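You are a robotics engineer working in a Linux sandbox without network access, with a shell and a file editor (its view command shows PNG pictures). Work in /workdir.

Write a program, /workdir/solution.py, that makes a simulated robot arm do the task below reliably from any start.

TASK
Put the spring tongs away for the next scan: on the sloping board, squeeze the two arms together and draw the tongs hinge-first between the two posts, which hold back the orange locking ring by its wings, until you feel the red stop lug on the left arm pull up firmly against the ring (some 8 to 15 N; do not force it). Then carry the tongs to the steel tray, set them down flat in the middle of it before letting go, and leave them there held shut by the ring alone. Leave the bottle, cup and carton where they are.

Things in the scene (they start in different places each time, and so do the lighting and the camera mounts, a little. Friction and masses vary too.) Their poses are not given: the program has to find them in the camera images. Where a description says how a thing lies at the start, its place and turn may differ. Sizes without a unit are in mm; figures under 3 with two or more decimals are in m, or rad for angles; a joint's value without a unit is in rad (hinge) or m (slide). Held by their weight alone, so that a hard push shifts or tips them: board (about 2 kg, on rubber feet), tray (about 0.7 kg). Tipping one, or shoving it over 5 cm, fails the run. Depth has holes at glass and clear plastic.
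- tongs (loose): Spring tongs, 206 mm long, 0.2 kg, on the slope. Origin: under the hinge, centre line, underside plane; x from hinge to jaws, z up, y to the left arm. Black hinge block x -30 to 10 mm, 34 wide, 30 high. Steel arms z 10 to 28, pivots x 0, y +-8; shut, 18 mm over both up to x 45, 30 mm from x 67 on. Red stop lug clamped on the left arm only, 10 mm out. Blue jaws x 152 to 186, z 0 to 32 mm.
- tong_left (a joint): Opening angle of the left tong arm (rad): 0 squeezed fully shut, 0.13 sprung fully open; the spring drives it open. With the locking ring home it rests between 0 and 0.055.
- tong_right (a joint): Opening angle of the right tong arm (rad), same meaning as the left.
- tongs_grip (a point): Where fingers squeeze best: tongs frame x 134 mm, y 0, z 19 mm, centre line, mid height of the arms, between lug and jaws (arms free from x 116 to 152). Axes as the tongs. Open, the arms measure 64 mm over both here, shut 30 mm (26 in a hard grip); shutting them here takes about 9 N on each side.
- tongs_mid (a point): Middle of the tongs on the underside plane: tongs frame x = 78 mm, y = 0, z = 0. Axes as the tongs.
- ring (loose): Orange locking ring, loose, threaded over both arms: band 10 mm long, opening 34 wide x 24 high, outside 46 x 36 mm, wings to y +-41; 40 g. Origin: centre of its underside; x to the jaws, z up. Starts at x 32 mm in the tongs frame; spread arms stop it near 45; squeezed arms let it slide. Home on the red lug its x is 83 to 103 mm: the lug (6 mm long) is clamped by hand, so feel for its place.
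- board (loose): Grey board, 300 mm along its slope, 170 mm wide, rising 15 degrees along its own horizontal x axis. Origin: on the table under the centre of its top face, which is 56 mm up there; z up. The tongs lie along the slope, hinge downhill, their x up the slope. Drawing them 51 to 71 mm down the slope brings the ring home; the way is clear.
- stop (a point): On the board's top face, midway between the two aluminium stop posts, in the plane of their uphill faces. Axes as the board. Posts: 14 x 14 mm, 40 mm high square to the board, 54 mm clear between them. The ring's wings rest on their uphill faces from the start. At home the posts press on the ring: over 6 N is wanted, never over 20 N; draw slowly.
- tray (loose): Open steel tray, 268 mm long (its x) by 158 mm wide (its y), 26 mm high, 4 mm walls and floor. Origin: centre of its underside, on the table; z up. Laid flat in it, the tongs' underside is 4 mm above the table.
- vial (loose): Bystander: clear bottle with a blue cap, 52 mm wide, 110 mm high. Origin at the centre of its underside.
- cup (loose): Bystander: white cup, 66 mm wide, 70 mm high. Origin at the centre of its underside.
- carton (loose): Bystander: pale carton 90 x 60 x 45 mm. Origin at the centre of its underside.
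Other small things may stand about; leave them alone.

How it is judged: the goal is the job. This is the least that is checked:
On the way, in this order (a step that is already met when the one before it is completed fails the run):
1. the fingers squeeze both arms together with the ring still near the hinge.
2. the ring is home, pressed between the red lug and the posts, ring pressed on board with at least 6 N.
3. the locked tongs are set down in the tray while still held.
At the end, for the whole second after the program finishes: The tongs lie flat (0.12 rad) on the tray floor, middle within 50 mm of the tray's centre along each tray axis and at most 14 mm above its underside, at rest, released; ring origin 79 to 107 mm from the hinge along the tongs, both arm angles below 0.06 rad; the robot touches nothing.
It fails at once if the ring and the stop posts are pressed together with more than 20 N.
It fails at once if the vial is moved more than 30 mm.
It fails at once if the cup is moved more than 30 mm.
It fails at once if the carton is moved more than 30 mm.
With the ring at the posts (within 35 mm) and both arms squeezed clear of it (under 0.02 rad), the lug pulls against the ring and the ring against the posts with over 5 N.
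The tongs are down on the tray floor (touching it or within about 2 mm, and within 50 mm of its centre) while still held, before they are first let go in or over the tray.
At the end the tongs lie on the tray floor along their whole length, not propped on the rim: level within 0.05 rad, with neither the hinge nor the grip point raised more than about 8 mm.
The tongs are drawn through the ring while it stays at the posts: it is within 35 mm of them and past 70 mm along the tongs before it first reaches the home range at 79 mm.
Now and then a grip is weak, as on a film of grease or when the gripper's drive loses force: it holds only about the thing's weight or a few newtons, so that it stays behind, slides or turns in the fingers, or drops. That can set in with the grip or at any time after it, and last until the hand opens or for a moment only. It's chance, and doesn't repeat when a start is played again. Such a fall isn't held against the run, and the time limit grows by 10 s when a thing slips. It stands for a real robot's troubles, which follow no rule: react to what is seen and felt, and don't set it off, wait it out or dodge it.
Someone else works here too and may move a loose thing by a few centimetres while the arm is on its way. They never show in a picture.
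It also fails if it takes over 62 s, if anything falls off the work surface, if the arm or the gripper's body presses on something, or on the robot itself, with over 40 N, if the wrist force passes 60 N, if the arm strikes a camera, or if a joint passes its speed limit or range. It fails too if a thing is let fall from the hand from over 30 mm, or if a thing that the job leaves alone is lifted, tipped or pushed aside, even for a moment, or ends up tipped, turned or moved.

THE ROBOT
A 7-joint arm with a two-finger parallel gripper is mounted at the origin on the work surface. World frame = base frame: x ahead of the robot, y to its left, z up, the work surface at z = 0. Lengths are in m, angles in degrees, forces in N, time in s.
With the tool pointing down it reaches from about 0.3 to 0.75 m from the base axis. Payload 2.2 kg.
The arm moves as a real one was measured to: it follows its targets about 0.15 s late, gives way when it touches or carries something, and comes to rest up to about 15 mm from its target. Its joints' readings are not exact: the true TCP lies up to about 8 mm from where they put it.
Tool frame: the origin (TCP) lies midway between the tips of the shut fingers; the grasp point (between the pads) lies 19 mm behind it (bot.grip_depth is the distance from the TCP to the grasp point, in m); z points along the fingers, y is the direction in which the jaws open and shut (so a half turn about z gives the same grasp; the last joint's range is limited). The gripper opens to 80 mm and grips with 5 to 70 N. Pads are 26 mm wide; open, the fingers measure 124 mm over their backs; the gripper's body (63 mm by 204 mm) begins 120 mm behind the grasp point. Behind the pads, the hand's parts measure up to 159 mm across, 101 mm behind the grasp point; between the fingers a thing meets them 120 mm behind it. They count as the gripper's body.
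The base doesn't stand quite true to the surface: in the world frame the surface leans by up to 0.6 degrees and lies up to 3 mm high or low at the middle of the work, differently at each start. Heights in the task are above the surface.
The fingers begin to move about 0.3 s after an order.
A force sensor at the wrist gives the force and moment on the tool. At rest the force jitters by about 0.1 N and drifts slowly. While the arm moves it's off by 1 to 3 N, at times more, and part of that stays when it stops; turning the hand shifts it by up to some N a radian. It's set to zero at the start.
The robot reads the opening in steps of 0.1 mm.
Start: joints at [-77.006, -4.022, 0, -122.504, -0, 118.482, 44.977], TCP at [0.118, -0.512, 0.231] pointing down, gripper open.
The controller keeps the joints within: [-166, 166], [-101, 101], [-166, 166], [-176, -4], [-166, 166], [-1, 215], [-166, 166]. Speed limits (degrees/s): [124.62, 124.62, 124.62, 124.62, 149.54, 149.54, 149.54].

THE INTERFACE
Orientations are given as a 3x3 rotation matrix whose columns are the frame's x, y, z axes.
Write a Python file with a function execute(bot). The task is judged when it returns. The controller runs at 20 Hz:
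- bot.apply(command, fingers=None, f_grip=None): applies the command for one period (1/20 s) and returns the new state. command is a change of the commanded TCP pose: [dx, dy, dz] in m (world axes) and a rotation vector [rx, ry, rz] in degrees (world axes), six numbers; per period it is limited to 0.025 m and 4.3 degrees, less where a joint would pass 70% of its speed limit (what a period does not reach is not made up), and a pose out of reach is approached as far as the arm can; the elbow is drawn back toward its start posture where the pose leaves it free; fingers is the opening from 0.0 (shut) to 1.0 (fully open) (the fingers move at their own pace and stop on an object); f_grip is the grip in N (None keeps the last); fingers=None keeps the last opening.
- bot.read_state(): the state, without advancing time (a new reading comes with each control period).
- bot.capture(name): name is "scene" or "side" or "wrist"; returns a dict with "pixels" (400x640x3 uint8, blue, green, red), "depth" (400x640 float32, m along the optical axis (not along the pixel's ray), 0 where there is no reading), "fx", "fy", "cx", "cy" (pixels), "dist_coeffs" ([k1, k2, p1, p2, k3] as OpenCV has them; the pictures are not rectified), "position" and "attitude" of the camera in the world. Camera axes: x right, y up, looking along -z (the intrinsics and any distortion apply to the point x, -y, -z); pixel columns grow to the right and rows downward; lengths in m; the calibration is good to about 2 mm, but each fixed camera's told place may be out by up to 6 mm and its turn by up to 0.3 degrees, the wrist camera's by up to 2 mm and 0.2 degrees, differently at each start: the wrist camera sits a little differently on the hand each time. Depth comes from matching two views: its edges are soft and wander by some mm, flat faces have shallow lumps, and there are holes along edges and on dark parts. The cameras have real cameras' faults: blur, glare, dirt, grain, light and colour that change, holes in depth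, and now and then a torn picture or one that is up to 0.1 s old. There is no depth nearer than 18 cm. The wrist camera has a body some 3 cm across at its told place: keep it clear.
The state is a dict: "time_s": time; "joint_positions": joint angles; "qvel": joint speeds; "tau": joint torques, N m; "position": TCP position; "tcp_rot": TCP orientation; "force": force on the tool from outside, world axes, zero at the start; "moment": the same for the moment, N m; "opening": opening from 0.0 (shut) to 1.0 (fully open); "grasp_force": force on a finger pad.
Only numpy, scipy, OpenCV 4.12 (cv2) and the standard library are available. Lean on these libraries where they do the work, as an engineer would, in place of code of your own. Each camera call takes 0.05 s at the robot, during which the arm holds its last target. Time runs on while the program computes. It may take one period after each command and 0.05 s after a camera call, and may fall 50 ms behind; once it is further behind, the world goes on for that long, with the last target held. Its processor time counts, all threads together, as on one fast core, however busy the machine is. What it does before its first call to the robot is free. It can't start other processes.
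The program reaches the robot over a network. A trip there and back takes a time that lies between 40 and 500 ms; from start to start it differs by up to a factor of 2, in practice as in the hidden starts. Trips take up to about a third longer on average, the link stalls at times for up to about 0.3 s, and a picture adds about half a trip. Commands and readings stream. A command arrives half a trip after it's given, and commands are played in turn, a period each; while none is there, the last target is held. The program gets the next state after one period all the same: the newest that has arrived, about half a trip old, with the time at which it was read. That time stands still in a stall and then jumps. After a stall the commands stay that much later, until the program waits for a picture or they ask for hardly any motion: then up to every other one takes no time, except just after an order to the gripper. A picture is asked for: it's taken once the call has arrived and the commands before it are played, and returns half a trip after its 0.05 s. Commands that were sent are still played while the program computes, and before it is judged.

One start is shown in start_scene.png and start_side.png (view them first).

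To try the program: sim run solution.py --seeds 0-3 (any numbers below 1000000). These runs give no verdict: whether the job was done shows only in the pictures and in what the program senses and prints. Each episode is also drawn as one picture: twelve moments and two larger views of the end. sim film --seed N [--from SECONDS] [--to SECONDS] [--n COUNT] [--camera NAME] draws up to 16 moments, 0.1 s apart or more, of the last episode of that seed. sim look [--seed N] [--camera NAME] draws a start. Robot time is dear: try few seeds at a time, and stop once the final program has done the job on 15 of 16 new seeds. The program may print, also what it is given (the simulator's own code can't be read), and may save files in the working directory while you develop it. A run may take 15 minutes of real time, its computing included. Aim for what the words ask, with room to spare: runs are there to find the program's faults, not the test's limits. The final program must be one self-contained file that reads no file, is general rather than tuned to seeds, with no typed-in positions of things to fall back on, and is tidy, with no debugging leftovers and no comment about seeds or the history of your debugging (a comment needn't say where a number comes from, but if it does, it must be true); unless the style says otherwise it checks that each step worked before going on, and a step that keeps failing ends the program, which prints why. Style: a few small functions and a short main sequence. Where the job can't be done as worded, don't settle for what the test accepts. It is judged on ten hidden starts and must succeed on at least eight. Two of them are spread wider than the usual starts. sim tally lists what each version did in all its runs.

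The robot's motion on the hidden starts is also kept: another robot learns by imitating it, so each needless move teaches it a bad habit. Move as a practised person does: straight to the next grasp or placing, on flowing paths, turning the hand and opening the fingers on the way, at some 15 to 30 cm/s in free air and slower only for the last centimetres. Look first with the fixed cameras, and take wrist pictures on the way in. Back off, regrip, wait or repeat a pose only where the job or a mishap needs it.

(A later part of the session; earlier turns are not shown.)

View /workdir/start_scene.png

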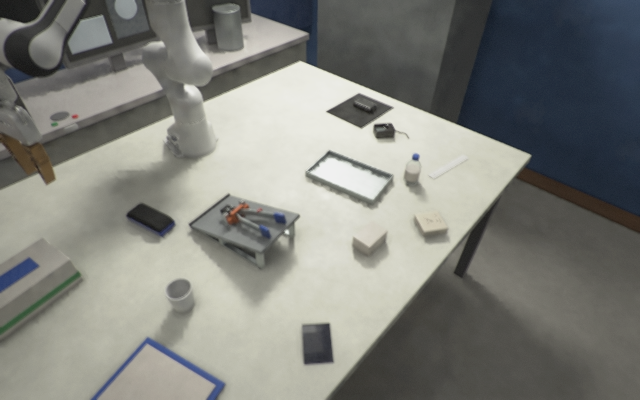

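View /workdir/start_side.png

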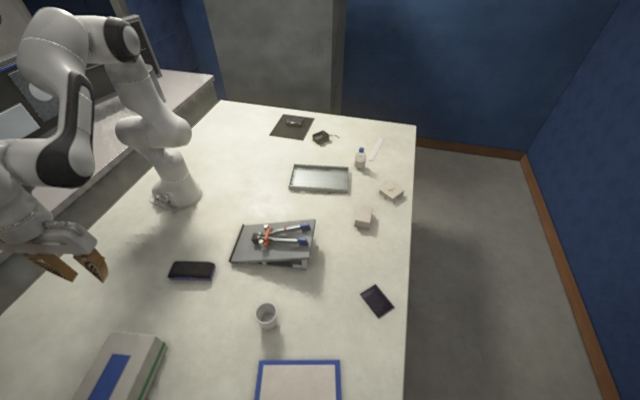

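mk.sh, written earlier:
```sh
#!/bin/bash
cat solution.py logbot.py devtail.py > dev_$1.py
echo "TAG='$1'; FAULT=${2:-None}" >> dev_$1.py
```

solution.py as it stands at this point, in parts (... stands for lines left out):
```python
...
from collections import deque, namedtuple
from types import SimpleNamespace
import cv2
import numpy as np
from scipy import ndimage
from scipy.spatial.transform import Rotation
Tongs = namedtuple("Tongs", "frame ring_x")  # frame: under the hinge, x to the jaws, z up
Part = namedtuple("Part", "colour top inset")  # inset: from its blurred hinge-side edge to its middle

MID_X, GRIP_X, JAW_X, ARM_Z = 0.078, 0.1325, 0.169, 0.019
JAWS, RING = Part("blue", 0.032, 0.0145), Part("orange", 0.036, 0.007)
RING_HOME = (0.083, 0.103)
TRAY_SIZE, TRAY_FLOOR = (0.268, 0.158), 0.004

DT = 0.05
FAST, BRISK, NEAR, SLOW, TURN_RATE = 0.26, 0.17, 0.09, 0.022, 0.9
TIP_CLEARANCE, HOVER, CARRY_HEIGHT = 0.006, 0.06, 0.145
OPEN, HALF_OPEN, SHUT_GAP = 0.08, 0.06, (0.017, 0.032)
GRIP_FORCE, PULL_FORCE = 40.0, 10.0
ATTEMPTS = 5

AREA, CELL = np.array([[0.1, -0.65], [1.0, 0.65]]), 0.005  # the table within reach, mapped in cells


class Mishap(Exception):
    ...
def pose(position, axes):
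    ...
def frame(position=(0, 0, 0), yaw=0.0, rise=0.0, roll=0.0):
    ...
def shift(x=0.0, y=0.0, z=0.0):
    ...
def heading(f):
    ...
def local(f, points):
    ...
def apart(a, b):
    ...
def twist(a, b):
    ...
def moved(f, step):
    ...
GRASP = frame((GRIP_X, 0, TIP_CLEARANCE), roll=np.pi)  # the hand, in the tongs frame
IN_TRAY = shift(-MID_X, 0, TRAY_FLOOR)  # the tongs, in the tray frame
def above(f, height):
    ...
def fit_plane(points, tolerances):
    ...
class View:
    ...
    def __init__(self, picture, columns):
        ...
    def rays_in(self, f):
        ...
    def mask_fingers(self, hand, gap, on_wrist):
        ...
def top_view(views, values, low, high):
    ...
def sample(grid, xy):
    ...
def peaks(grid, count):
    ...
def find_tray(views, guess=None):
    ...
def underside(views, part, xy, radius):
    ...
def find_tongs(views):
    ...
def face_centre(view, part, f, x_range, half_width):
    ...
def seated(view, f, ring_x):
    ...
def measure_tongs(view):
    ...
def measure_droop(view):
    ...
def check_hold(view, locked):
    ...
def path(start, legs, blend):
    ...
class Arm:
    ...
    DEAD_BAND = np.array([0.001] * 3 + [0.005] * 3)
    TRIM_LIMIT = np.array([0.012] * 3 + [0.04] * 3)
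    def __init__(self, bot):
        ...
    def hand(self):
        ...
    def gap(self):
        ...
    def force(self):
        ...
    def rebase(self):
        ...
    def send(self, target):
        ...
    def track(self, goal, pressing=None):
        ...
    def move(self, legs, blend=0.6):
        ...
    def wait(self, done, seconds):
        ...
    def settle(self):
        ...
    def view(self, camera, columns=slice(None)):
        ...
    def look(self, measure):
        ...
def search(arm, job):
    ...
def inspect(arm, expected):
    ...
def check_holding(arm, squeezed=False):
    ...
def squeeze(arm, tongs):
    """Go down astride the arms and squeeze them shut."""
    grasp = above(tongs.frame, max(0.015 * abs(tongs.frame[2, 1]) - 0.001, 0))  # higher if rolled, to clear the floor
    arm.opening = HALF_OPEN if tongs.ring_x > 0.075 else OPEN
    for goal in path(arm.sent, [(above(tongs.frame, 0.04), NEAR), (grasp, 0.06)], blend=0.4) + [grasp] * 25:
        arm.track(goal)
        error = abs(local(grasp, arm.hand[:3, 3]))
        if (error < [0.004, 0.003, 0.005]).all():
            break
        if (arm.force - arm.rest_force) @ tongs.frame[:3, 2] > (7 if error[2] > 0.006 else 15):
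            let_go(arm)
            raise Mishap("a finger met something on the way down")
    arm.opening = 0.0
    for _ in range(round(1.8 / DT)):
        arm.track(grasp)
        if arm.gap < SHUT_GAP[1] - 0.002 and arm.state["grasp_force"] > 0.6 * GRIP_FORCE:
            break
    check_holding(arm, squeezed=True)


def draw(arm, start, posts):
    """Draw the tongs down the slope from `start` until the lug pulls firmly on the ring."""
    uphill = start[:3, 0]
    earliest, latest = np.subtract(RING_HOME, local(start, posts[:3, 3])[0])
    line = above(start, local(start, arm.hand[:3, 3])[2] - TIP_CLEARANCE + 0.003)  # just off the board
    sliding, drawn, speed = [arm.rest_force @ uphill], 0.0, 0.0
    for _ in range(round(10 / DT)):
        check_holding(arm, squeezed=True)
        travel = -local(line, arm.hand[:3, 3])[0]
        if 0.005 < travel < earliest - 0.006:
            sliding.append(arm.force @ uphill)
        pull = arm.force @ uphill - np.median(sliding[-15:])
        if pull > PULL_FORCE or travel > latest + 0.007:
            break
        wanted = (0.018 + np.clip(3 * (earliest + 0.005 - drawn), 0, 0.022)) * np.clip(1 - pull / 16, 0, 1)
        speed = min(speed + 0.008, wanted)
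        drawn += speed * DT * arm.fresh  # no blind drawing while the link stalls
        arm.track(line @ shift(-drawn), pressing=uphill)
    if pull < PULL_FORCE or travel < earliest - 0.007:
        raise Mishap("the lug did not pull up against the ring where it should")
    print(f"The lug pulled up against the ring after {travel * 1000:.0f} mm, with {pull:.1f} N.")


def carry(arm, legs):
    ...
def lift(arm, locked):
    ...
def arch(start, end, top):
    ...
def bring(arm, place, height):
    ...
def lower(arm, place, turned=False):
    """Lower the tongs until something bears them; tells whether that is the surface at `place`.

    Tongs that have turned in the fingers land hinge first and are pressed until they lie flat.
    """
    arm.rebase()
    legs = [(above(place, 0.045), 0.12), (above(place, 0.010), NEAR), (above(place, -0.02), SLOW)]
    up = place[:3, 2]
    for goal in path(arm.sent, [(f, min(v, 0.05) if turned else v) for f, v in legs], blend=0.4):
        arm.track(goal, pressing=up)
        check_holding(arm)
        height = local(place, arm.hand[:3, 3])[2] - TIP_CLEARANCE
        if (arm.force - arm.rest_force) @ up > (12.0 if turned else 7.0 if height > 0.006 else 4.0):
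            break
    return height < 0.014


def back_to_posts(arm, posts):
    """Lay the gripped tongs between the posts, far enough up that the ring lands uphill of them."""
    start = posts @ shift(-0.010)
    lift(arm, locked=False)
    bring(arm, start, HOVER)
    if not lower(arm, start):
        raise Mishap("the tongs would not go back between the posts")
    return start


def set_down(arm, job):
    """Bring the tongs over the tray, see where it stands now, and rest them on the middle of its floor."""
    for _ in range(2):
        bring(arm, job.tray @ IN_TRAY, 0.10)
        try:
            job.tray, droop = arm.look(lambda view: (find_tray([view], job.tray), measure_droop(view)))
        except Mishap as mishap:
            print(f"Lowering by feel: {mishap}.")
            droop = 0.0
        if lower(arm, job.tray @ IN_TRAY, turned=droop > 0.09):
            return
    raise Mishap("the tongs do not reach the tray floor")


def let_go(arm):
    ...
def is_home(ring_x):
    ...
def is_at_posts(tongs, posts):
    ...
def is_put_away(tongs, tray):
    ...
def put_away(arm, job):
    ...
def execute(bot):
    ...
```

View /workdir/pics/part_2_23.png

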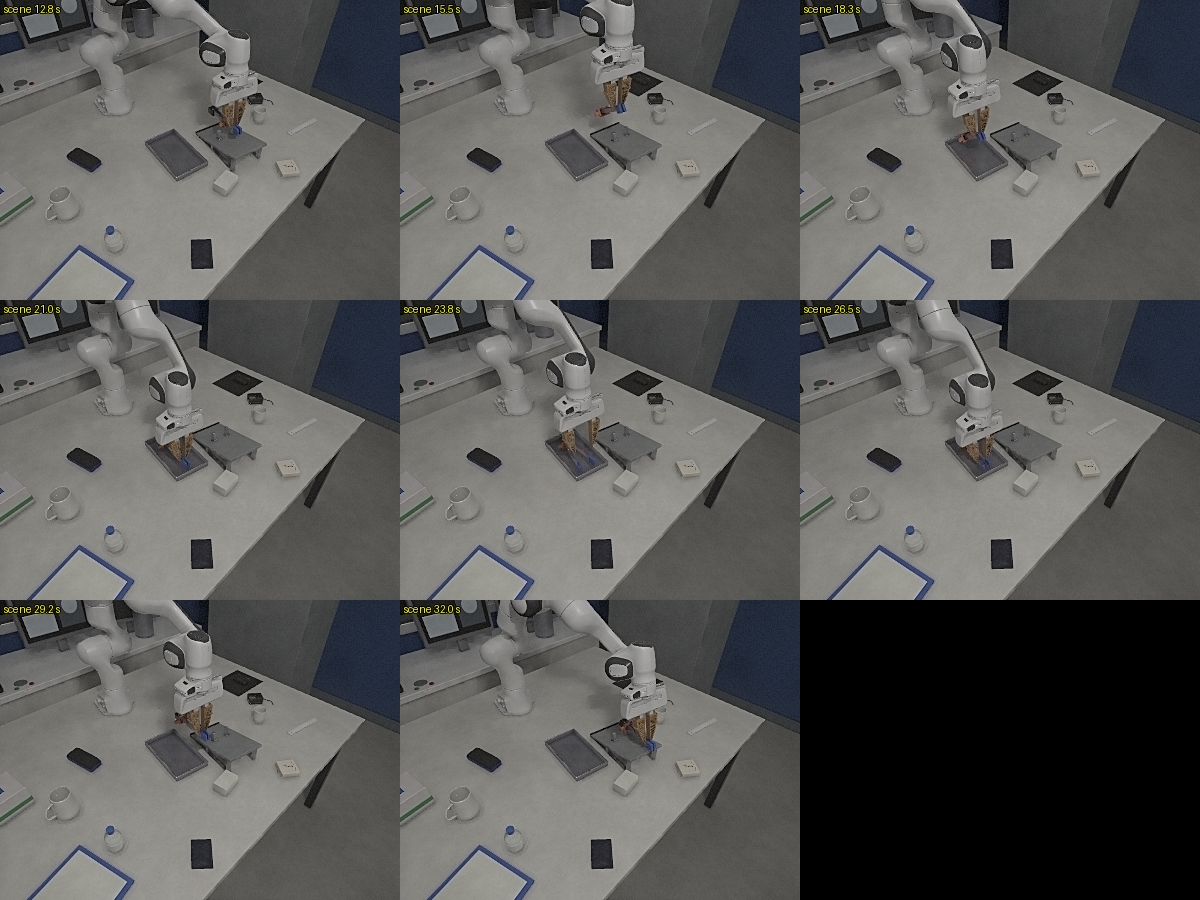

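```bash
cd /workdir; python3 - <<'E'
s=open('solution.py').read()
def rep(a,b,n=1):
    global s
    assert s.count(a)>=1,a
    s=s.replace(a,b)
rep('''    line = above(start, local(start, arm.hand[:3, 3])[2] - TIP_CLEARANCE + 0.003)  # just off the board
''','''    x, _, z = local(start @ GRASP, arm.hand[:3, 3])
    line = start @ GRASP @ shift(x, 0, z - 0.003)  # on the centre line, just off the board
''')
rep("tells whether that is the surface at `place`.","returns how far above `place` that was.")
rep("    return height < 0.014","    return height")
rep("if not lower(arm, start):","if lower(arm, start) > 0.008:")
rep("turned=droop > 0.09):","turned=droop > 0.09) < 0.014:")
rep("        if (arm.force - arm.rest_force) @ up > (12.0 if turned else 7.0 if height > 0.006 else 4.0):","        borne = 12.0 if turned else 7.0 if height > 0.006 else 4.0\n        if (arm.force - arm.rest_force) @ up > borne:")
rep("OPEN, HALF_OPEN, SHUT_GAP = 0.08, 0.06, (0.017, 0.032)","OPEN, NARROW, SHUT_GAP = 0.08, 0.06, (0.017, 0.032)  # gaps between the fingers")
rep("HALF_OPEN if","NARROW if")
rep("FAST, BRISK, NEAR, SLOW, TURN_RATE = 0.26, 0.17, 0.09, 0.022, 0.9","FAST, BRISK, NEAR, SLOW, TURN_RATE = 0.26, 0.17, 0.09, 0.022, 0.9  # per second")
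open('solution.py','w').write(s)
E
cat > pk.py <<'E'
import pickle,glob,numpy as np
for f in sorted(glob.glob('data/r4_*')):
    d=pickle.load(open(f,'rb')); I=[p[1] for p in d['pics'] if p[0]=='wrist']; L=d['log'][I[0]:I[1]]
    F=np.array([l[3]['force'] for l in L]); P=np.array([l[3]['position'] for l in L]); g=np.array([l[3]['opening'] for l in L]); a=np.argmax(g<0.35); R=L[a][3]['tcp_rot']
    tr=-(P-P[a])@R[:,0]; m=(np.arange(len(L))>a)&(tr>0.02)&(tr<0.044)&(P[:,2]<P[a,2]); F=np.array([np.convolve(c,np.ones(3)/3,'same') for c in (F-np.median(F[m],0)).T]).T[a:]@R
    print(f,'peak along %.1f  total %.1f  s>6N %.1f'%(F[:,0].max(),np.linalg.norm(F,axis=1).max(),(F[:,0]>6).sum()*.05))
E
python3 pk.py; wc solution.py; awk 'length>120' solution.py; sed -n '255,600p' solution.py
```

```text
data/r4_1243.pkl peak along 11.2  total 13.1  s>6N 1.4
data/r4_3299.pkl peak along 10.4  total 12.7  s>6N 1.3
data/r4_5639.pkl peak along 10.8  total 11.5  s>6N 1.8
data/r4_5769.pkl peak along 10.1  total 11.4  s>6N 1.9
data/r4_5870.pkl peak along 13.0  total 14.2  s>6N 2.4
data/r4_7563.pkl peak along 10.7  total 11.8  s>6N 1.6
data/r4_7596.pkl peak along 10.9  total 11.9  s>6N 1.6
data/r4_9379.pkl peak along 11.2  total 11.7  s>6N 1.2
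  586  3318 26072 solution.py
    x, y, z = local(pivot, view.points[view.usable & (view.height > 0.012)]).T
    arms = (abs(y) < 0.012) & (abs(np.hypot(x, z) - 0.11) < 0.025) & (x < 0.02)
    return np.percentile(np.arctan2(-z, -x)[arms], 30) + 0.08 if arms.sum() > 15 else 0.0


def check_hold(view, locked):
    """The held tongs must sit in the fingers as they were gripped, with the ring home if they are locked."""
    f = view.hand @ np.linalg.inv(GRASP)
    slid = face_centre(view, JAWS, f, (GRIP_X, 0.24), 0.03)[0] - JAW_X
    if abs(slid) > 0.012 or measure_droop(view) > 0.3:
        raise Mishap("the tongs have slipped in the fingers")
    if locked and not is_home(face_centre(view, RING, f, (0.0, GRIP_X), 0.012)[0] - slid):
        raise Mishap("the ring is not home")


# ---------------------------------------------------------------- moving

def path(start, legs, blend):
    """One pose per period through the (frame, speed) legs, the corners rounded over `blend` seconds."""
    corners, times = [np.zeros(6)], [0.0]
    for f, speed in legs:
        corners.append(twist(start, f))
        leg = corners[-1] - corners[-2]
        times.append(times[-1] + max(np.linalg.norm(leg[:3]) / speed, np.linalg.norm(leg[3:]) / TURN_RATE, DT))
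    clock = np.arange(DT - blend / 2, times[-1] + blend / 2, DT)
    points = np.array([np.interp(clock, times, c) for c in np.transpose(corners)]).T
    window = np.hanning(round(blend / DT) + 1)
    return [moved(start, p) for p in ndimage.convolve1d(points, window / window.sum(), axis=0, mode="nearest")]


class Arm:
    """Streams poses to the robot; on exact moves it trims away the error that joint friction leaves."""

    DEAD_BAND = np.array([0.001] * 3 + [0.005] * 3)
    TRIM_LIMIT = np.array([0.012] * 3 + [0.04] * 3)

    def __init__(self, bot):
        self.bot, self.state = bot, bot.read_state()
        self.forces = deque([self.state["force"]], maxlen=3)
        self.opening, self.fresh, self.mount = OPEN, True, None
        self.rebase()

    @property
    def hand(self):
        return pose(self.state["position"], self.state["tcp_rot"])

    @property
    def gap(self):
        return OPEN * self.state["opening"]

    @property
    def force(self):
        return np.mean(self.forces, axis=0)

    def rebase(self):
        """With the hand free and at rest: count moves from where it really is, and forces from now."""
        self.sent, self.trim, self.rest_force = self.hand, np.zeros(6), self.force
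        self.goals = deque([self.sent], maxlen=13)

    def send(self, target):
        """One control period."""
        change = twist(self.sent, target)
        state = self.bot.apply(np.r_[change[:3], np.degrees(change[3:])], self.opening / OPEN, GRIP_FORCE)
        self.sent, self.fresh, self.state = target, state["time_s"] > self.state["time_s"], state
        self.forces.append(state["force"])

    def track(self, goal, pressing=None):
        """One trimmed period. Lag along the way, and any error along `pressing`, are let be."""
        hand = self.hand
        error = twist(hand, min(self.goals, key=lambda earlier: apart(hand, earlier)))
        self.goals.append(goal)
        if pressing is not None:
            error[:3] -= pressing * (pressing @ error[:3])
        error = np.clip(error - np.clip(error, -self.DEAD_BAND, self.DEAD_BAND), -self.TRIM_LIMIT, self.TRIM_LIMIT)
        self.trim = np.clip(self.trim + 1.8 * DT * error * self.fresh, -self.TRIM_LIMIT, self.TRIM_LIMIT)
        self.send(moved(goal, self.trim + 0.4 * error))

    def move(self, legs, blend=0.6):
        for target in path(self.sent, legs, blend):
            self.send(target)

    def wait(self, done, seconds):
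        for _ in range(round(seconds / DT)):
            if done():
                break
            self.send(self.sent)

    def settle(self):
        self.wait(lambda: np.abs(self.state["qvel"][:6]).max() < 8.0, 0.5)

    def view(self, camera, columns=slice(None)):
        picture = self.bot.capture(camera)
        self.state = self.bot.read_state()
        hand, eye = self.hand, pose(picture["position"], picture["attitude"])
        if camera == "wrist":  # the first one is taken at rest; later ones tell where the hand was
            self.mount = np.linalg.inv(eye) @ hand if self.mount is None else self.mount
            hand = eye @ self.mount
        view = View(picture, columns)
        view.mask_fingers(hand, self.gap, camera == "wrist")
        return view

    def look(self, measure):
        """measure(view) on a wrist picture of what is under the hand; a bad picture is taken again."""
        for tries_left in (2, 1, 0):
            try:
                return measure(self.view("wrist", slice(160, 480)))
            except Mishap:
                if not tries_left:
                    raise


# ---------------------------------------------------------------- steps

def search(arm, job):
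    """Rough pose of the tongs, and of the tray if it is not known yet."""
    views = [arm.view(camera) for camera in ("scene", "side")]
    if job.tray is None:
        job.tray = find_tray(views)
    if job.posts is not None:
        views.append(arm.view("wrist"))
    return find_tongs(views).frame


def inspect(arm, expected):
    """Bring the open hand over the tongs and measure them from there."""
    for _ in range(3):
        hover = above(expected, HOVER)
        if apart(arm.hand, hover) > 0.12:
            arm.move([(hover @ shift(z=-0.05), FAST), (hover, BRISK)], blend=0.7)
        elif apart(arm.hand, hover) > 0.03 or abs(twist(arm.hand, hover)[5]) > 0.3:
            arm.move([(hover, BRISK)])
        arm.settle()
        tongs = arm.look(measure_tongs)
        arm.rebase()
        expected = tongs.frame
        if apart(above(expected, HOVER), arm.hand) < 0.04:
            return tongs
    raise Mishap("the tongs are not where they were seen")


def check_holding(arm, squeezed=False):
    if arm.gap < SHUT_GAP[0]:
        arm.settle()
        raise Mishap("the tongs are not in the fingers")
    if squeezed and arm.gap > SHUT_GAP[1]:
        raise Mishap("the grip is too weak to keep the arms shut")


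def squeeze(arm, tongs):
    """Go down astride the arms and squeeze them shut."""
    grasp = above(tongs.frame, max(0.015 * abs(tongs.frame[2, 1]) - 0.001, 0))  # higher if rolled, to clear the floor
    arm.opening = NARROW if tongs.ring_x > 0.075 else OPEN
    for goal in path(arm.sent, [(above(tongs.frame, 0.04), NEAR), (grasp, 0.06)], blend=0.4) + [grasp] * 25:
        arm.track(goal)
        error = abs(local(grasp, arm.hand[:3, 3]))
        if (error < [0.004, 0.003, 0.005]).all():
            break
        if (arm.force - arm.rest_force) @ tongs.frame[:3, 2] > (7 if error[2] > 0.006 else 15):
            let_go(arm)
            raise Mishap("a finger met something on the way down")
    arm.opening = 0.0
    for _ in range(round(1.8 / DT)):
        arm.track(grasp)
        if arm.gap < SHUT_GAP[1] - 0.002 and arm.state["grasp_force"] > 0.6 * GRIP_FORCE:
            break
    check_holding(arm, squeezed=True)


def draw(arm, start, posts):
    """Draw the tongs down the slope from `start` until the lug pulls firmly on the ring."""
    uphill = start[:3, 0]
    earliest, latest = np.subtract(RING_HOME, local(start, posts[:3, 3])[0])
    x, _, z = local(start @ GRASP, arm.hand[:3, 3])
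    line = start @ GRASP @ shift(x, 0, z - 0.003)  # on the centre line, just off the board
    sliding, drawn, speed = [arm.rest_force @ uphill], 0.0, 0.0
    for _ in range(round(10 / DT)):
        check_holding(arm, squeezed=True)
        travel = -local(line, arm.hand[:3, 3])[0]
        if 0.005 < travel < earliest - 0.006:
            sliding.append(arm.force @ uphill)
        pull = arm.force @ uphill - np.median(sliding[-15:])
        if pull > PULL_FORCE or travel > latest + 0.007:
            break
        wanted = (0.018 + np.clip(3 * (earliest + 0.005 - drawn), 0, 0.022)) * np.clip(1 - pull / 16, 0, 1)
        speed = min(speed + 0.008, wanted)
        drawn += speed * DT * arm.fresh  # no blind drawing while the link stalls
        arm.track(line @ shift(-drawn), pressing=uphill)
    if pull < PULL_FORCE or travel < earliest - 0.007:
        raise Mishap("the lug did not pull up against the ring where it should")
    print(f"The lug pulled up against the ring after {travel * 1000:.0f} mm, with {pull:.1f} N.")


def carry(arm, legs):
    for target in path(arm.sent, legs, blend=0.6):
        arm.send(target)
        check_holding(arm)


def lift(arm, locked):
    """Lift the tongs clear, levelling them so that the ring stays put; if they slip, put them back."""
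    held = arm.hand @ np.linalg.inv(GRASP)
    ring = held @ shift(np.mean(RING_HOME), 0, 0.065)
    level = frame(ring[:3, 3], heading(held), -0.02) @ shift(-np.mean(RING_HOME)) @ GRASP
    carry(arm, [(arm.hand, BRISK), (level, 0.12)])
    try:
        arm.look(lambda view: check_hold(view, locked))
    except Mishap:
        arm.settle()
        lower(arm, held, turned=True)
        raise


def arch(start, end, top):
    """Legs from start to end that cross the table at the height `top` or above."""
    if np.linalg.norm(twist(start, end)[:2]) < 0.05:
        return [(end, BRISK)]
    return [(shift(z=max(top - f[2, 3], 0)) @ f, v) for f, v in ((start, BRISK), (end, FAST))] + [(end, BRISK)]


def bring(arm, place, height):
    """Take the lifted tongs to `height` above `place`; if their hinge swings down and snags, go higher."""
    before = arm.force
    for target in path(arm.sent, arch(arm.sent, above(place, height), CARRY_HEIGHT), blend=0.6):
        arm.send(target)
        check_holding(arm)
        if np.linalg.norm((arm.force - before)[:2]) > 6.0:
            print("The tongs have snagged; carrying them higher.")
            arm.move([(arm.hand, 0.4)], blend=0.1)
            carry(arm, arch(arm.sent, above(place, height + 0.08), CARRY_HEIGHT + 0.11))
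            break
    arm.settle()


def lower(arm, place, turned=False):
    """Lower the tongs until something bears them; returns how far above `place` that was.

    Tongs that have turned in the fingers land hinge first and are pressed until they lie flat.
    """
    arm.rebase()
    legs = [(above(place, 0.045), 0.12), (above(place, 0.010), NEAR), (above(place, -0.02), SLOW)]
    up = place[:3, 2]
    for goal in path(arm.sent, [(f, min(v, 0.05) if turned else v) for f, v in legs], blend=0.4):
        arm.track(goal, pressing=up)
        check_holding(arm)
        height = local(place, arm.hand[:3, 3])[2] - TIP_CLEARANCE
        borne = 12.0 if turned else 7.0 if height > 0.006 else 4.0
        if (arm.force - arm.rest_force) @ up > borne:
            break
    return height


def back_to_posts(arm, posts):
    """Lay the gripped tongs between the posts, far enough up that the ring lands uphill of them."""
    start = posts @ shift(-0.010)
    lift(arm, locked=False)
    bring(arm, start, HOVER)
    if lower(arm, start) > 0.008:
        raise Mishap("the tongs would not go back between the posts")
    return start


def set_down(arm, job):
    """Bring the tongs over the tray, see where it stands now, and rest them on the middle of its floor."""
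    for _ in range(2):
        bring(arm, job.tray @ IN_TRAY, 0.10)
        try:
            job.tray, droop = arm.look(lambda view: (find_tray([view], job.tray), measure_droop(view)))
        except Mishap as mishap:
            print(f"Lowering by feel: {mishap}.")
            droop = 0.0
        if lower(arm, job.tray @ IN_TRAY, turned=droop > 0.09) < 0.014:
            return
    raise Mishap("the tongs do not reach the tray floor")


def let_go(arm):
    """Stop pressing, open the fingers and rise clear."""
    arm.opening, hand = OPEN, arm.hand
    arm.move([(hand, NEAR)], blend=0.2)
    arm.wait(lambda: arm.gap > 0.045 and arm.state["grasp_force"] < 0.5, 1.5)
    if hand[2, 3] < CARRY_HEIGHT - 0.02:
        arm.move([(hand @ shift(z=-HOVER - 0.005), BRISK)])


def is_home(ring_x):
    return ring_x > RING_HOME[0] - 0.003


def is_at_posts(tongs, posts):
    x, y, z = local(posts, (tongs.frame @ shift(tongs.ring_x))[:3, 3])
    return -0.005 < x < 0.03 and np.hypot(y, z) < 0.01 and abs(twist(posts, tongs.frame)[5]) < 0.15


def is_put_away(tongs, tray):
    error = twist(tray @ IN_TRAY @ shift(MID_X), tongs.frame @ shift(MID_X))
    return (abs(error[:5]) < [0.03, 0.03, 0.008, 0.06, 0.06]).all() and is_home(tongs.ring_x)


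# ---------------------------------------------------------------- the job

def put_away(arm, job):
    """Do whatever is left of the job."""
    tongs = inspect(arm, search(arm, job))
    if job.laid and is_put_away(tongs, job.tray):
        return
    if not job.locked:
        job.posts = tongs.frame @ shift(tongs.ring_x)  # where the ring rests against them
    job.laid = False
    squeeze(arm, tongs)
    if not (job.locked and is_home(tongs.ring_x)):
        draw(arm, tongs.frame if is_at_posts(tongs, job.posts) else back_to_posts(arm, job.posts), job.posts)
        job.locked = True
    lift(arm, locked=True)
    set_down(arm, job)
    let_go(arm)
    job.laid = True
    if not is_put_away(inspect(arm, job.tray @ IN_TRAY), job.tray):
        raise Mishap("the tongs do not lie flat and locked in the middle of the tray")


def execute(bot):
    arm, job = Arm(bot), SimpleNamespace(tray=None, posts=None, locked=False, laid=False)
    for _ in range(ATTEMPTS):
        try:
            put_away(arm, job)
            print("Done: the tongs lie locked in the tray.")
            return
        except Mishap as mishap:
            print(f"Mishap at {arm.state['time_s']:.1f} s: {mishap}.")
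            if arm.opening == 0.0:
                let_go(arm)
    print(f"Giving up after {ATTEMPTS} attempts.")
```

```bash
cd /workdir; sim run solution.py --seeds 1000-1007
```

```text
seed 1000: ran (20.98 s, 0.08 s of it while the program computed)
  peaks (forces smoothed over 0.04 s; joint_speed as a share of its limit): {'wrist_N': 14.44, 'joint_speed': 0.49}; upsets: ['tray was moved 30 mm at 13.6 s']
  printed:
    The lug pulled up against the ring after 70 mm, with 10.0 N.
    Done: the tongs lie locked in the tray.
seed 1001: ran (22.57 s, 0.11 s of it while the program computed)
  peaks (forces smoothed over 0.04 s; joint_speed as a share of its limit): {'wrist_N': 13.7, 'joint_speed': 0.49}; upsets: ['tray was moved 31 mm at 15.2 s']
  printed:
    The lug pulled up against the ring after 54 mm, with 10.1 N.
    Done: the tongs lie locked in the tray.
seed 1002: ran (19.89 s, 0.09 s of it while the program computed)
  peaks (forces smoothed over 0.04 s; joint_speed as a share of its limit): {'wrist_N': 12.41, 'joint_speed': 0.46}
  printed:
    The lug pulled up against the ring after 53 mm, with 10.0 N.
    Done: the tongs lie locked in the tray.
seed 1003: ran (21.77 s, 0.09 s of it while the program computed)
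  peaks (forces smoothed over 0.04 s; joint_speed as a share of its limit): {'wrist_N': 14.4, 'joint_speed': 0.46}; upsets: ['tray was moved 34 mm at 14.0 s']
  printed:
    The lug pulled up against the ring after 53 mm, with 10.1 N.
    Done: the tongs lie locked in the tray.
seed 1004: ran (21.62 s, 0.11 s of it while the program computed)
  peaks (forces smoothed over 0.04 s; joint_speed as a share of its limit): {'wrist_N': 12.4, 'joint_speed': 0.46}; upsets: ['tray was moved 32 mm at 14.7 s']
  printed:
    The lug pulled up against the ring after 67 mm, with 10.1 N.
    Done: the tongs lie locked in the tray.
seed 1005: ran (22.79 s, 0.12 s of it while the program computed)
  peaks (forces smoothed over 0.04 s; joint_speed as a share of its limit): {'wrist_N': 12.7, 'joint_speed': 0.47}
  printed:
    The lug pulled up against the ring after 67 mm, with 10.0 N.
    Done: the tongs lie locked in the tray.
seed 1006: ran (21.17 s, 0.12 s of it while the program computed)
  peaks (forces smoothed over 0.04 s; joint_speed as a share of its limit): {'wrist_N': 12.88, 'joint_speed': 0.46}; upsets: ['tray was moved 27 mm at 14.3 s']
  printed:
    The lug pulled up against the ring after 69 mm, with 10.1 N.
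    Done: the tongs lie locked in the tray.
seed 1007: ran (21.5 s, 0.1 s of it while the program computed)
  peaks (forces smoothed over 0.04 s; joint_speed as a share of its limit): {'wrist_N': 12.51, 'joint_speed': 0.5}; upsets: ['tray was moved 19 mm at 14.3 s']
  printed:
    The lug pulled up against the ring after 57 mm, with 10.0 N.
    Done: the tongs lie locked in the tray.
seed 1000 drawn, picture: /workdir/pics/film_50_1000.png
seed 1001 drawn, picture: /workdir/pics/film_50_1001.png
seed 1002 drawn, picture: /workdir/pics/film_50_1002.png
seed 1003 drawn, picture: /workdir/pics/film_50_1003.png
seed 1004 drawn, picture: /workdir/pics/film_50_1004.png
seed 1005 drawn, picture: /workdir/pics/film_50_1005.png
seed 1006 drawn, picture: /workdir/pics/film_50_1006.png
seed 1007 drawn, picture: /workdir/pics/film_50_1007.png
8 run
```

```bash
cd /workdir; sim run solution.py --seeds 2000-2007 | grep -v drawn; python3 - <<'E'
import cv2,glob,numpy as np
fs=sorted(glob.glob('pics/film_*_100?.png'))+sorted(glob.glob('pics/film_*_200?.png'))
T=[]
for f in fs:
    im=cv2.imread(f)[790:1090,150:430]; im=np.clip(im*(140/np.median(im)),0,255).astype(np.uint8); im=cv2.resize(im,None,fx=1.25,fy=1.25); cv2.putText(im,f[-8:-4],(5,20),0,0.7,(0,0,255),2); T.append(im)
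cv2.imwrite('a.png',np.vstack([np.hstack(T[i:i+4]) for i in range(0,16,4)]))
E
```

View /workdir/a.png

```text
seed 2000: ran (21.3 s, 0.07 s of it while the program computed)
  peaks (forces smoothed over 0.04 s; joint_speed as a share of its limit): {'wrist_N': 14.24, 'joint_speed': 0.49}; upsets: ['tray was moved 18 mm at 3.7 s']
  printed:
    The lug pulled up against the ring after 65 mm, with 10.1 N.
    Done: the tongs lie locked in the tray.
seed 2001: ran (20.2 s, 0.07 s of it while the program computed)
  peaks (forces smoothed over 0.04 s; joint_speed as a share of its limit): {'wrist_N': 12.29, 'joint_speed': 0.41}
  printed:
    The lug pulled up against the ring after 61 mm, with 10.1 N.
    Done: the tongs lie locked in the tray.
seed 2002: ran (19.61 s, 0.18 s of it while the program computed)
  peaks (forces smoothed over 0.04 s; joint_speed as a share of its limit): {'wrist_N': 12.58, 'joint_speed': 0.46}
  printed:
    The lug pulled up against the ring after 51 mm, with 10.0 N.
    Done: the tongs lie locked in the tray.
seed 2003: ran (19.62 s, 0.1 s of it while the program computed)
  peaks (forces smoothed over 0.04 s; joint_speed as a share of its limit): {'wrist_N': 13.17, 'joint_speed': 0.37}
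  printed:
    The lug pulled up against the ring after 68 mm, with 10.2 N.
    Done: the tongs lie locked in the tray.
seed 2004: ran (19.97 s, 0.11 s of it while the program computed)
  peaks (forces smoothed over 0.04 s; joint_speed as a share of its limit): {'wrist_N': 12.63, 'joint_speed': 0.46}; upsets: ['tray was moved 35 mm at 3.4 s']
  printed:
    The lug pulled up against the ring after 61 mm, with 10.1 N.
    Done: the tongs lie locked in the tray.
seed 2005: ran (21.32 s, 0.08 s of it while the program computed)
  peaks (forces smoothed over 0.04 s; joint_speed as a share of its limit): {'wrist_N': 14.33, 'joint_speed': 0.51}; upsets: ['tray was moved 27 mm at 14.6 s']
  printed:
    The lug pulled up against the ring after 53 mm, with 10.0 N.
    Done: the tongs lie locked in the tray.
seed 2006: ran (21.56 s, 0.1 s of it while the program computed)
  peaks (forces smoothed over 0.04 s; joint_speed as a share of its limit): {'wrist_N': 13.43, 'joint_speed': 0.41}; upsets: ['tray was moved 24 mm at 14.4 s']
  printed:
    The lug pulled up against the ring after 55 mm, with 10.1 N.
    Done: the tongs lie locked in the tray.
seed 2007: ran (19.81 s, 0.07 s of it while the program computed)
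  peaks (forces smoothed over 0.04 s; joint_speed as a share of its limit): {'wrist_N': 12.68, 'joint_speed': 0.39}; upsets: ['tray was moved 34 mm at 12.0 s']
  printed:
    The lug pulled up against the ring after 53 mm, with 10.1 N.
    Done: the tongs lie locked in the tray.
8 run
```

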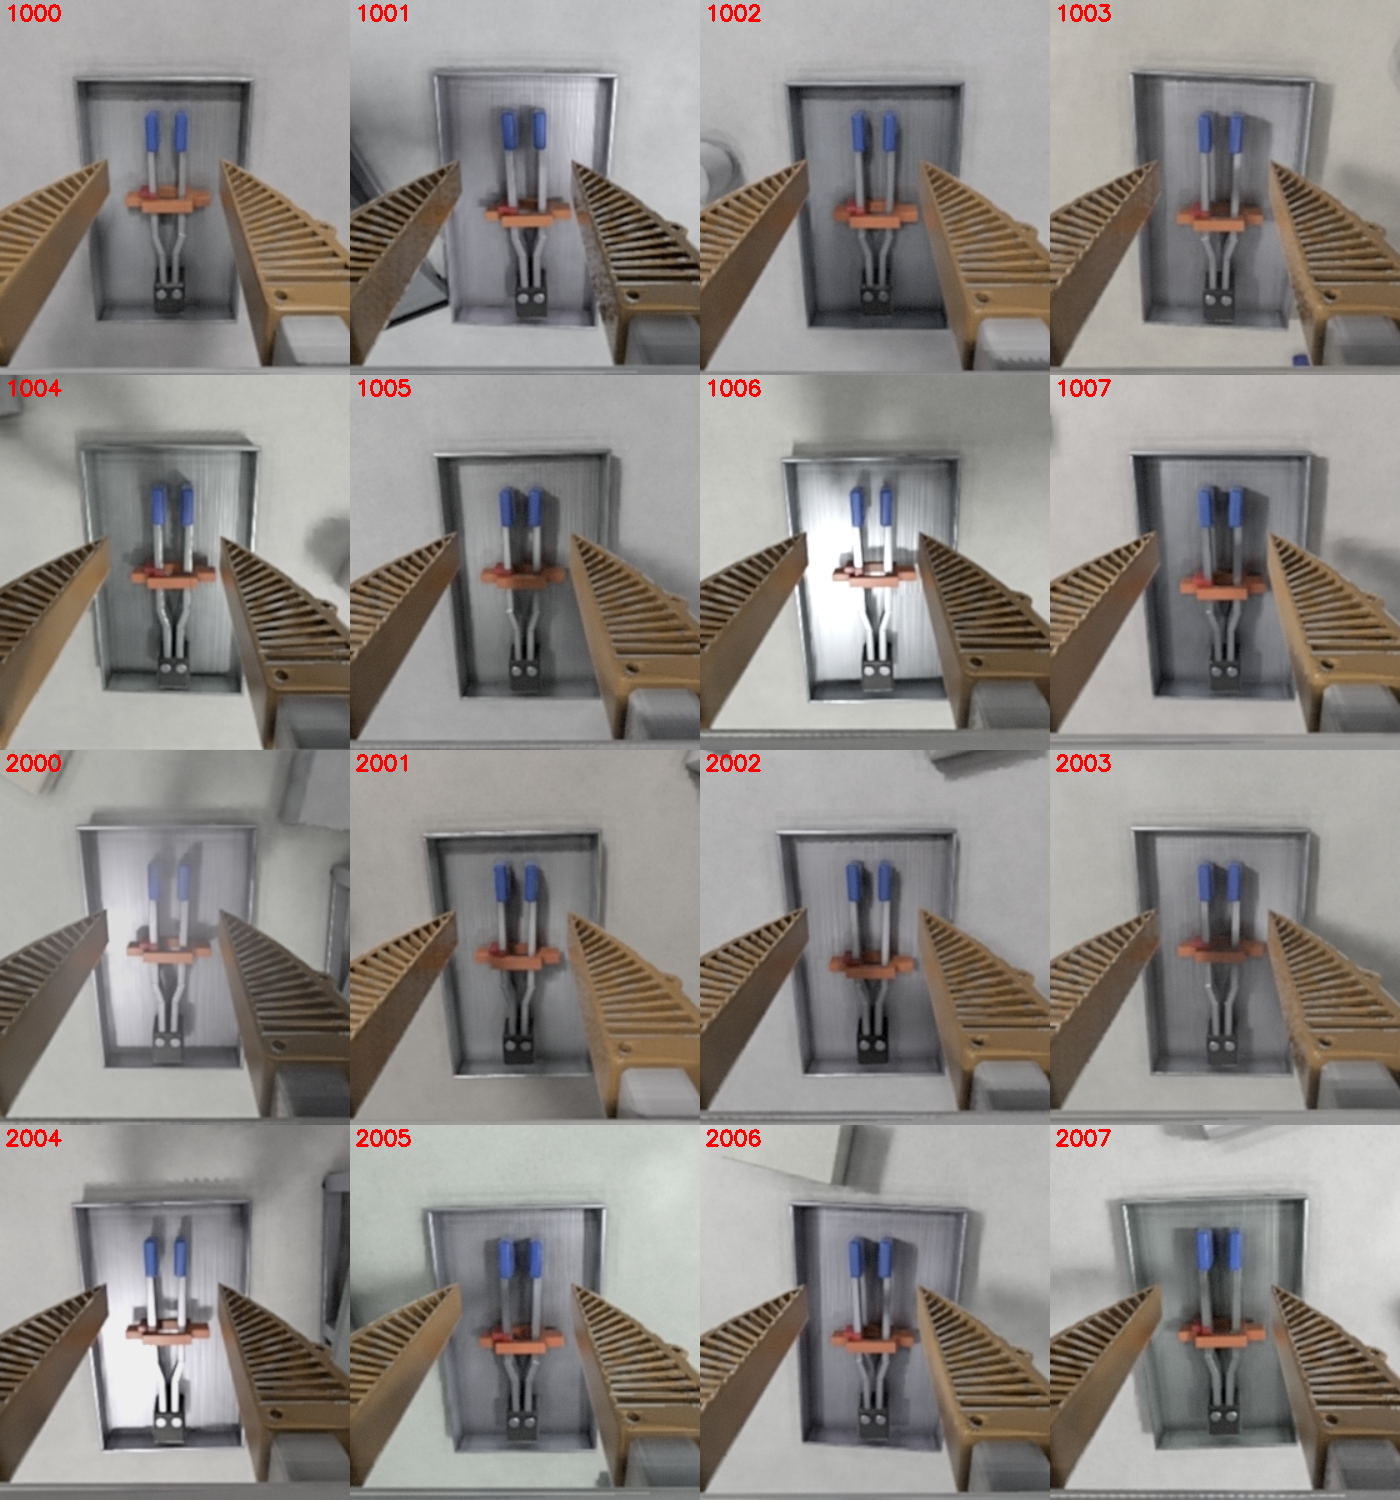

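```bash
cd /workdir; sim tally solution.py; mkdir -p dev && mv data dev_*.py dev.py devtail.py ex1.py fn.py held.py lg.py logbot.py mg.py mk.sh old_r3.py pk.py probe.py t?.py torn.py v*.py a.png b.png c.png dev/; rm -rf __pycache__; ls; grep -n -i -e seed -e "open(" -e pickle solution.py
```

```text
versions 1-5: 24 runs
version 6, dev_fa.py: 1 runs, on seeds 20; peak wrist force 14 N, highest fall 1 mm, largest shift of a thing to be left alone 0 mm
version 7, dev_fb.py: 1 runs, on seeds 21; peak wrist force 14 N, highest fall 18 mm, largest shift of a thing to be left alone 0 mm
version 8, dev_fc.py: 1 runs, on seeds 22; peak wrist force 12 N, highest fall 65 mm, largest shift of a thing to be left alone 0 mm
version 9, dev_fb.py: 1 runs, on seeds 21; peak wrist force 22 N, highest fall 15 mm, largest shift of a thing to be left alone 0 mm
version 10, dev_fd.py: 1 runs, on seeds 23; peak wrist force 24 N, highest fall 3 mm, largest shift of a thing to be left alone 0 mm
version 11, dev_fe.py: 1 runs, on seeds 24; peak wrist force 17 N, highest fall 15 mm, largest shift of a thing to be left alone 0 mm
version 12, dev_fd.py: 1 runs, on seeds 23; peak wrist force 23 N, highest fall 7 mm, largest shift of a thing to be left alone 0 mm
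version 13, dev_fe.py: 1 runs, on seeds 24; peak wrist force 12 N, highest fall 1 mm, largest shift of a thing to be left alone 0 mm
version 14, dev_ff.py: 1 runs, on seeds 25; peak wrist force 12 N, highest fall 1 mm, largest shift of a thing to be left alone 0 mm
version 15, dev_fd.py: 1 runs, on seeds 23; peak wrist force 22 N, highest fall 5 mm, largest shift of a thing to be left alone 0 mm
version 16, dev_r4.py: 8 runs, on seeds 30-37; peak wrist force 15 N, highest fall 1 mm, largest shift of a thing to be left alone 0 mm
version 17, solution.py as it stands: 16 runs, on seeds 1000-1007,2000-2007; peak wrist force 14 N, highest fall 1 mm, largest shift of a thing to be left alone 0 mm
dev
pics
solution.py
start_scene.png
start_side.png
```

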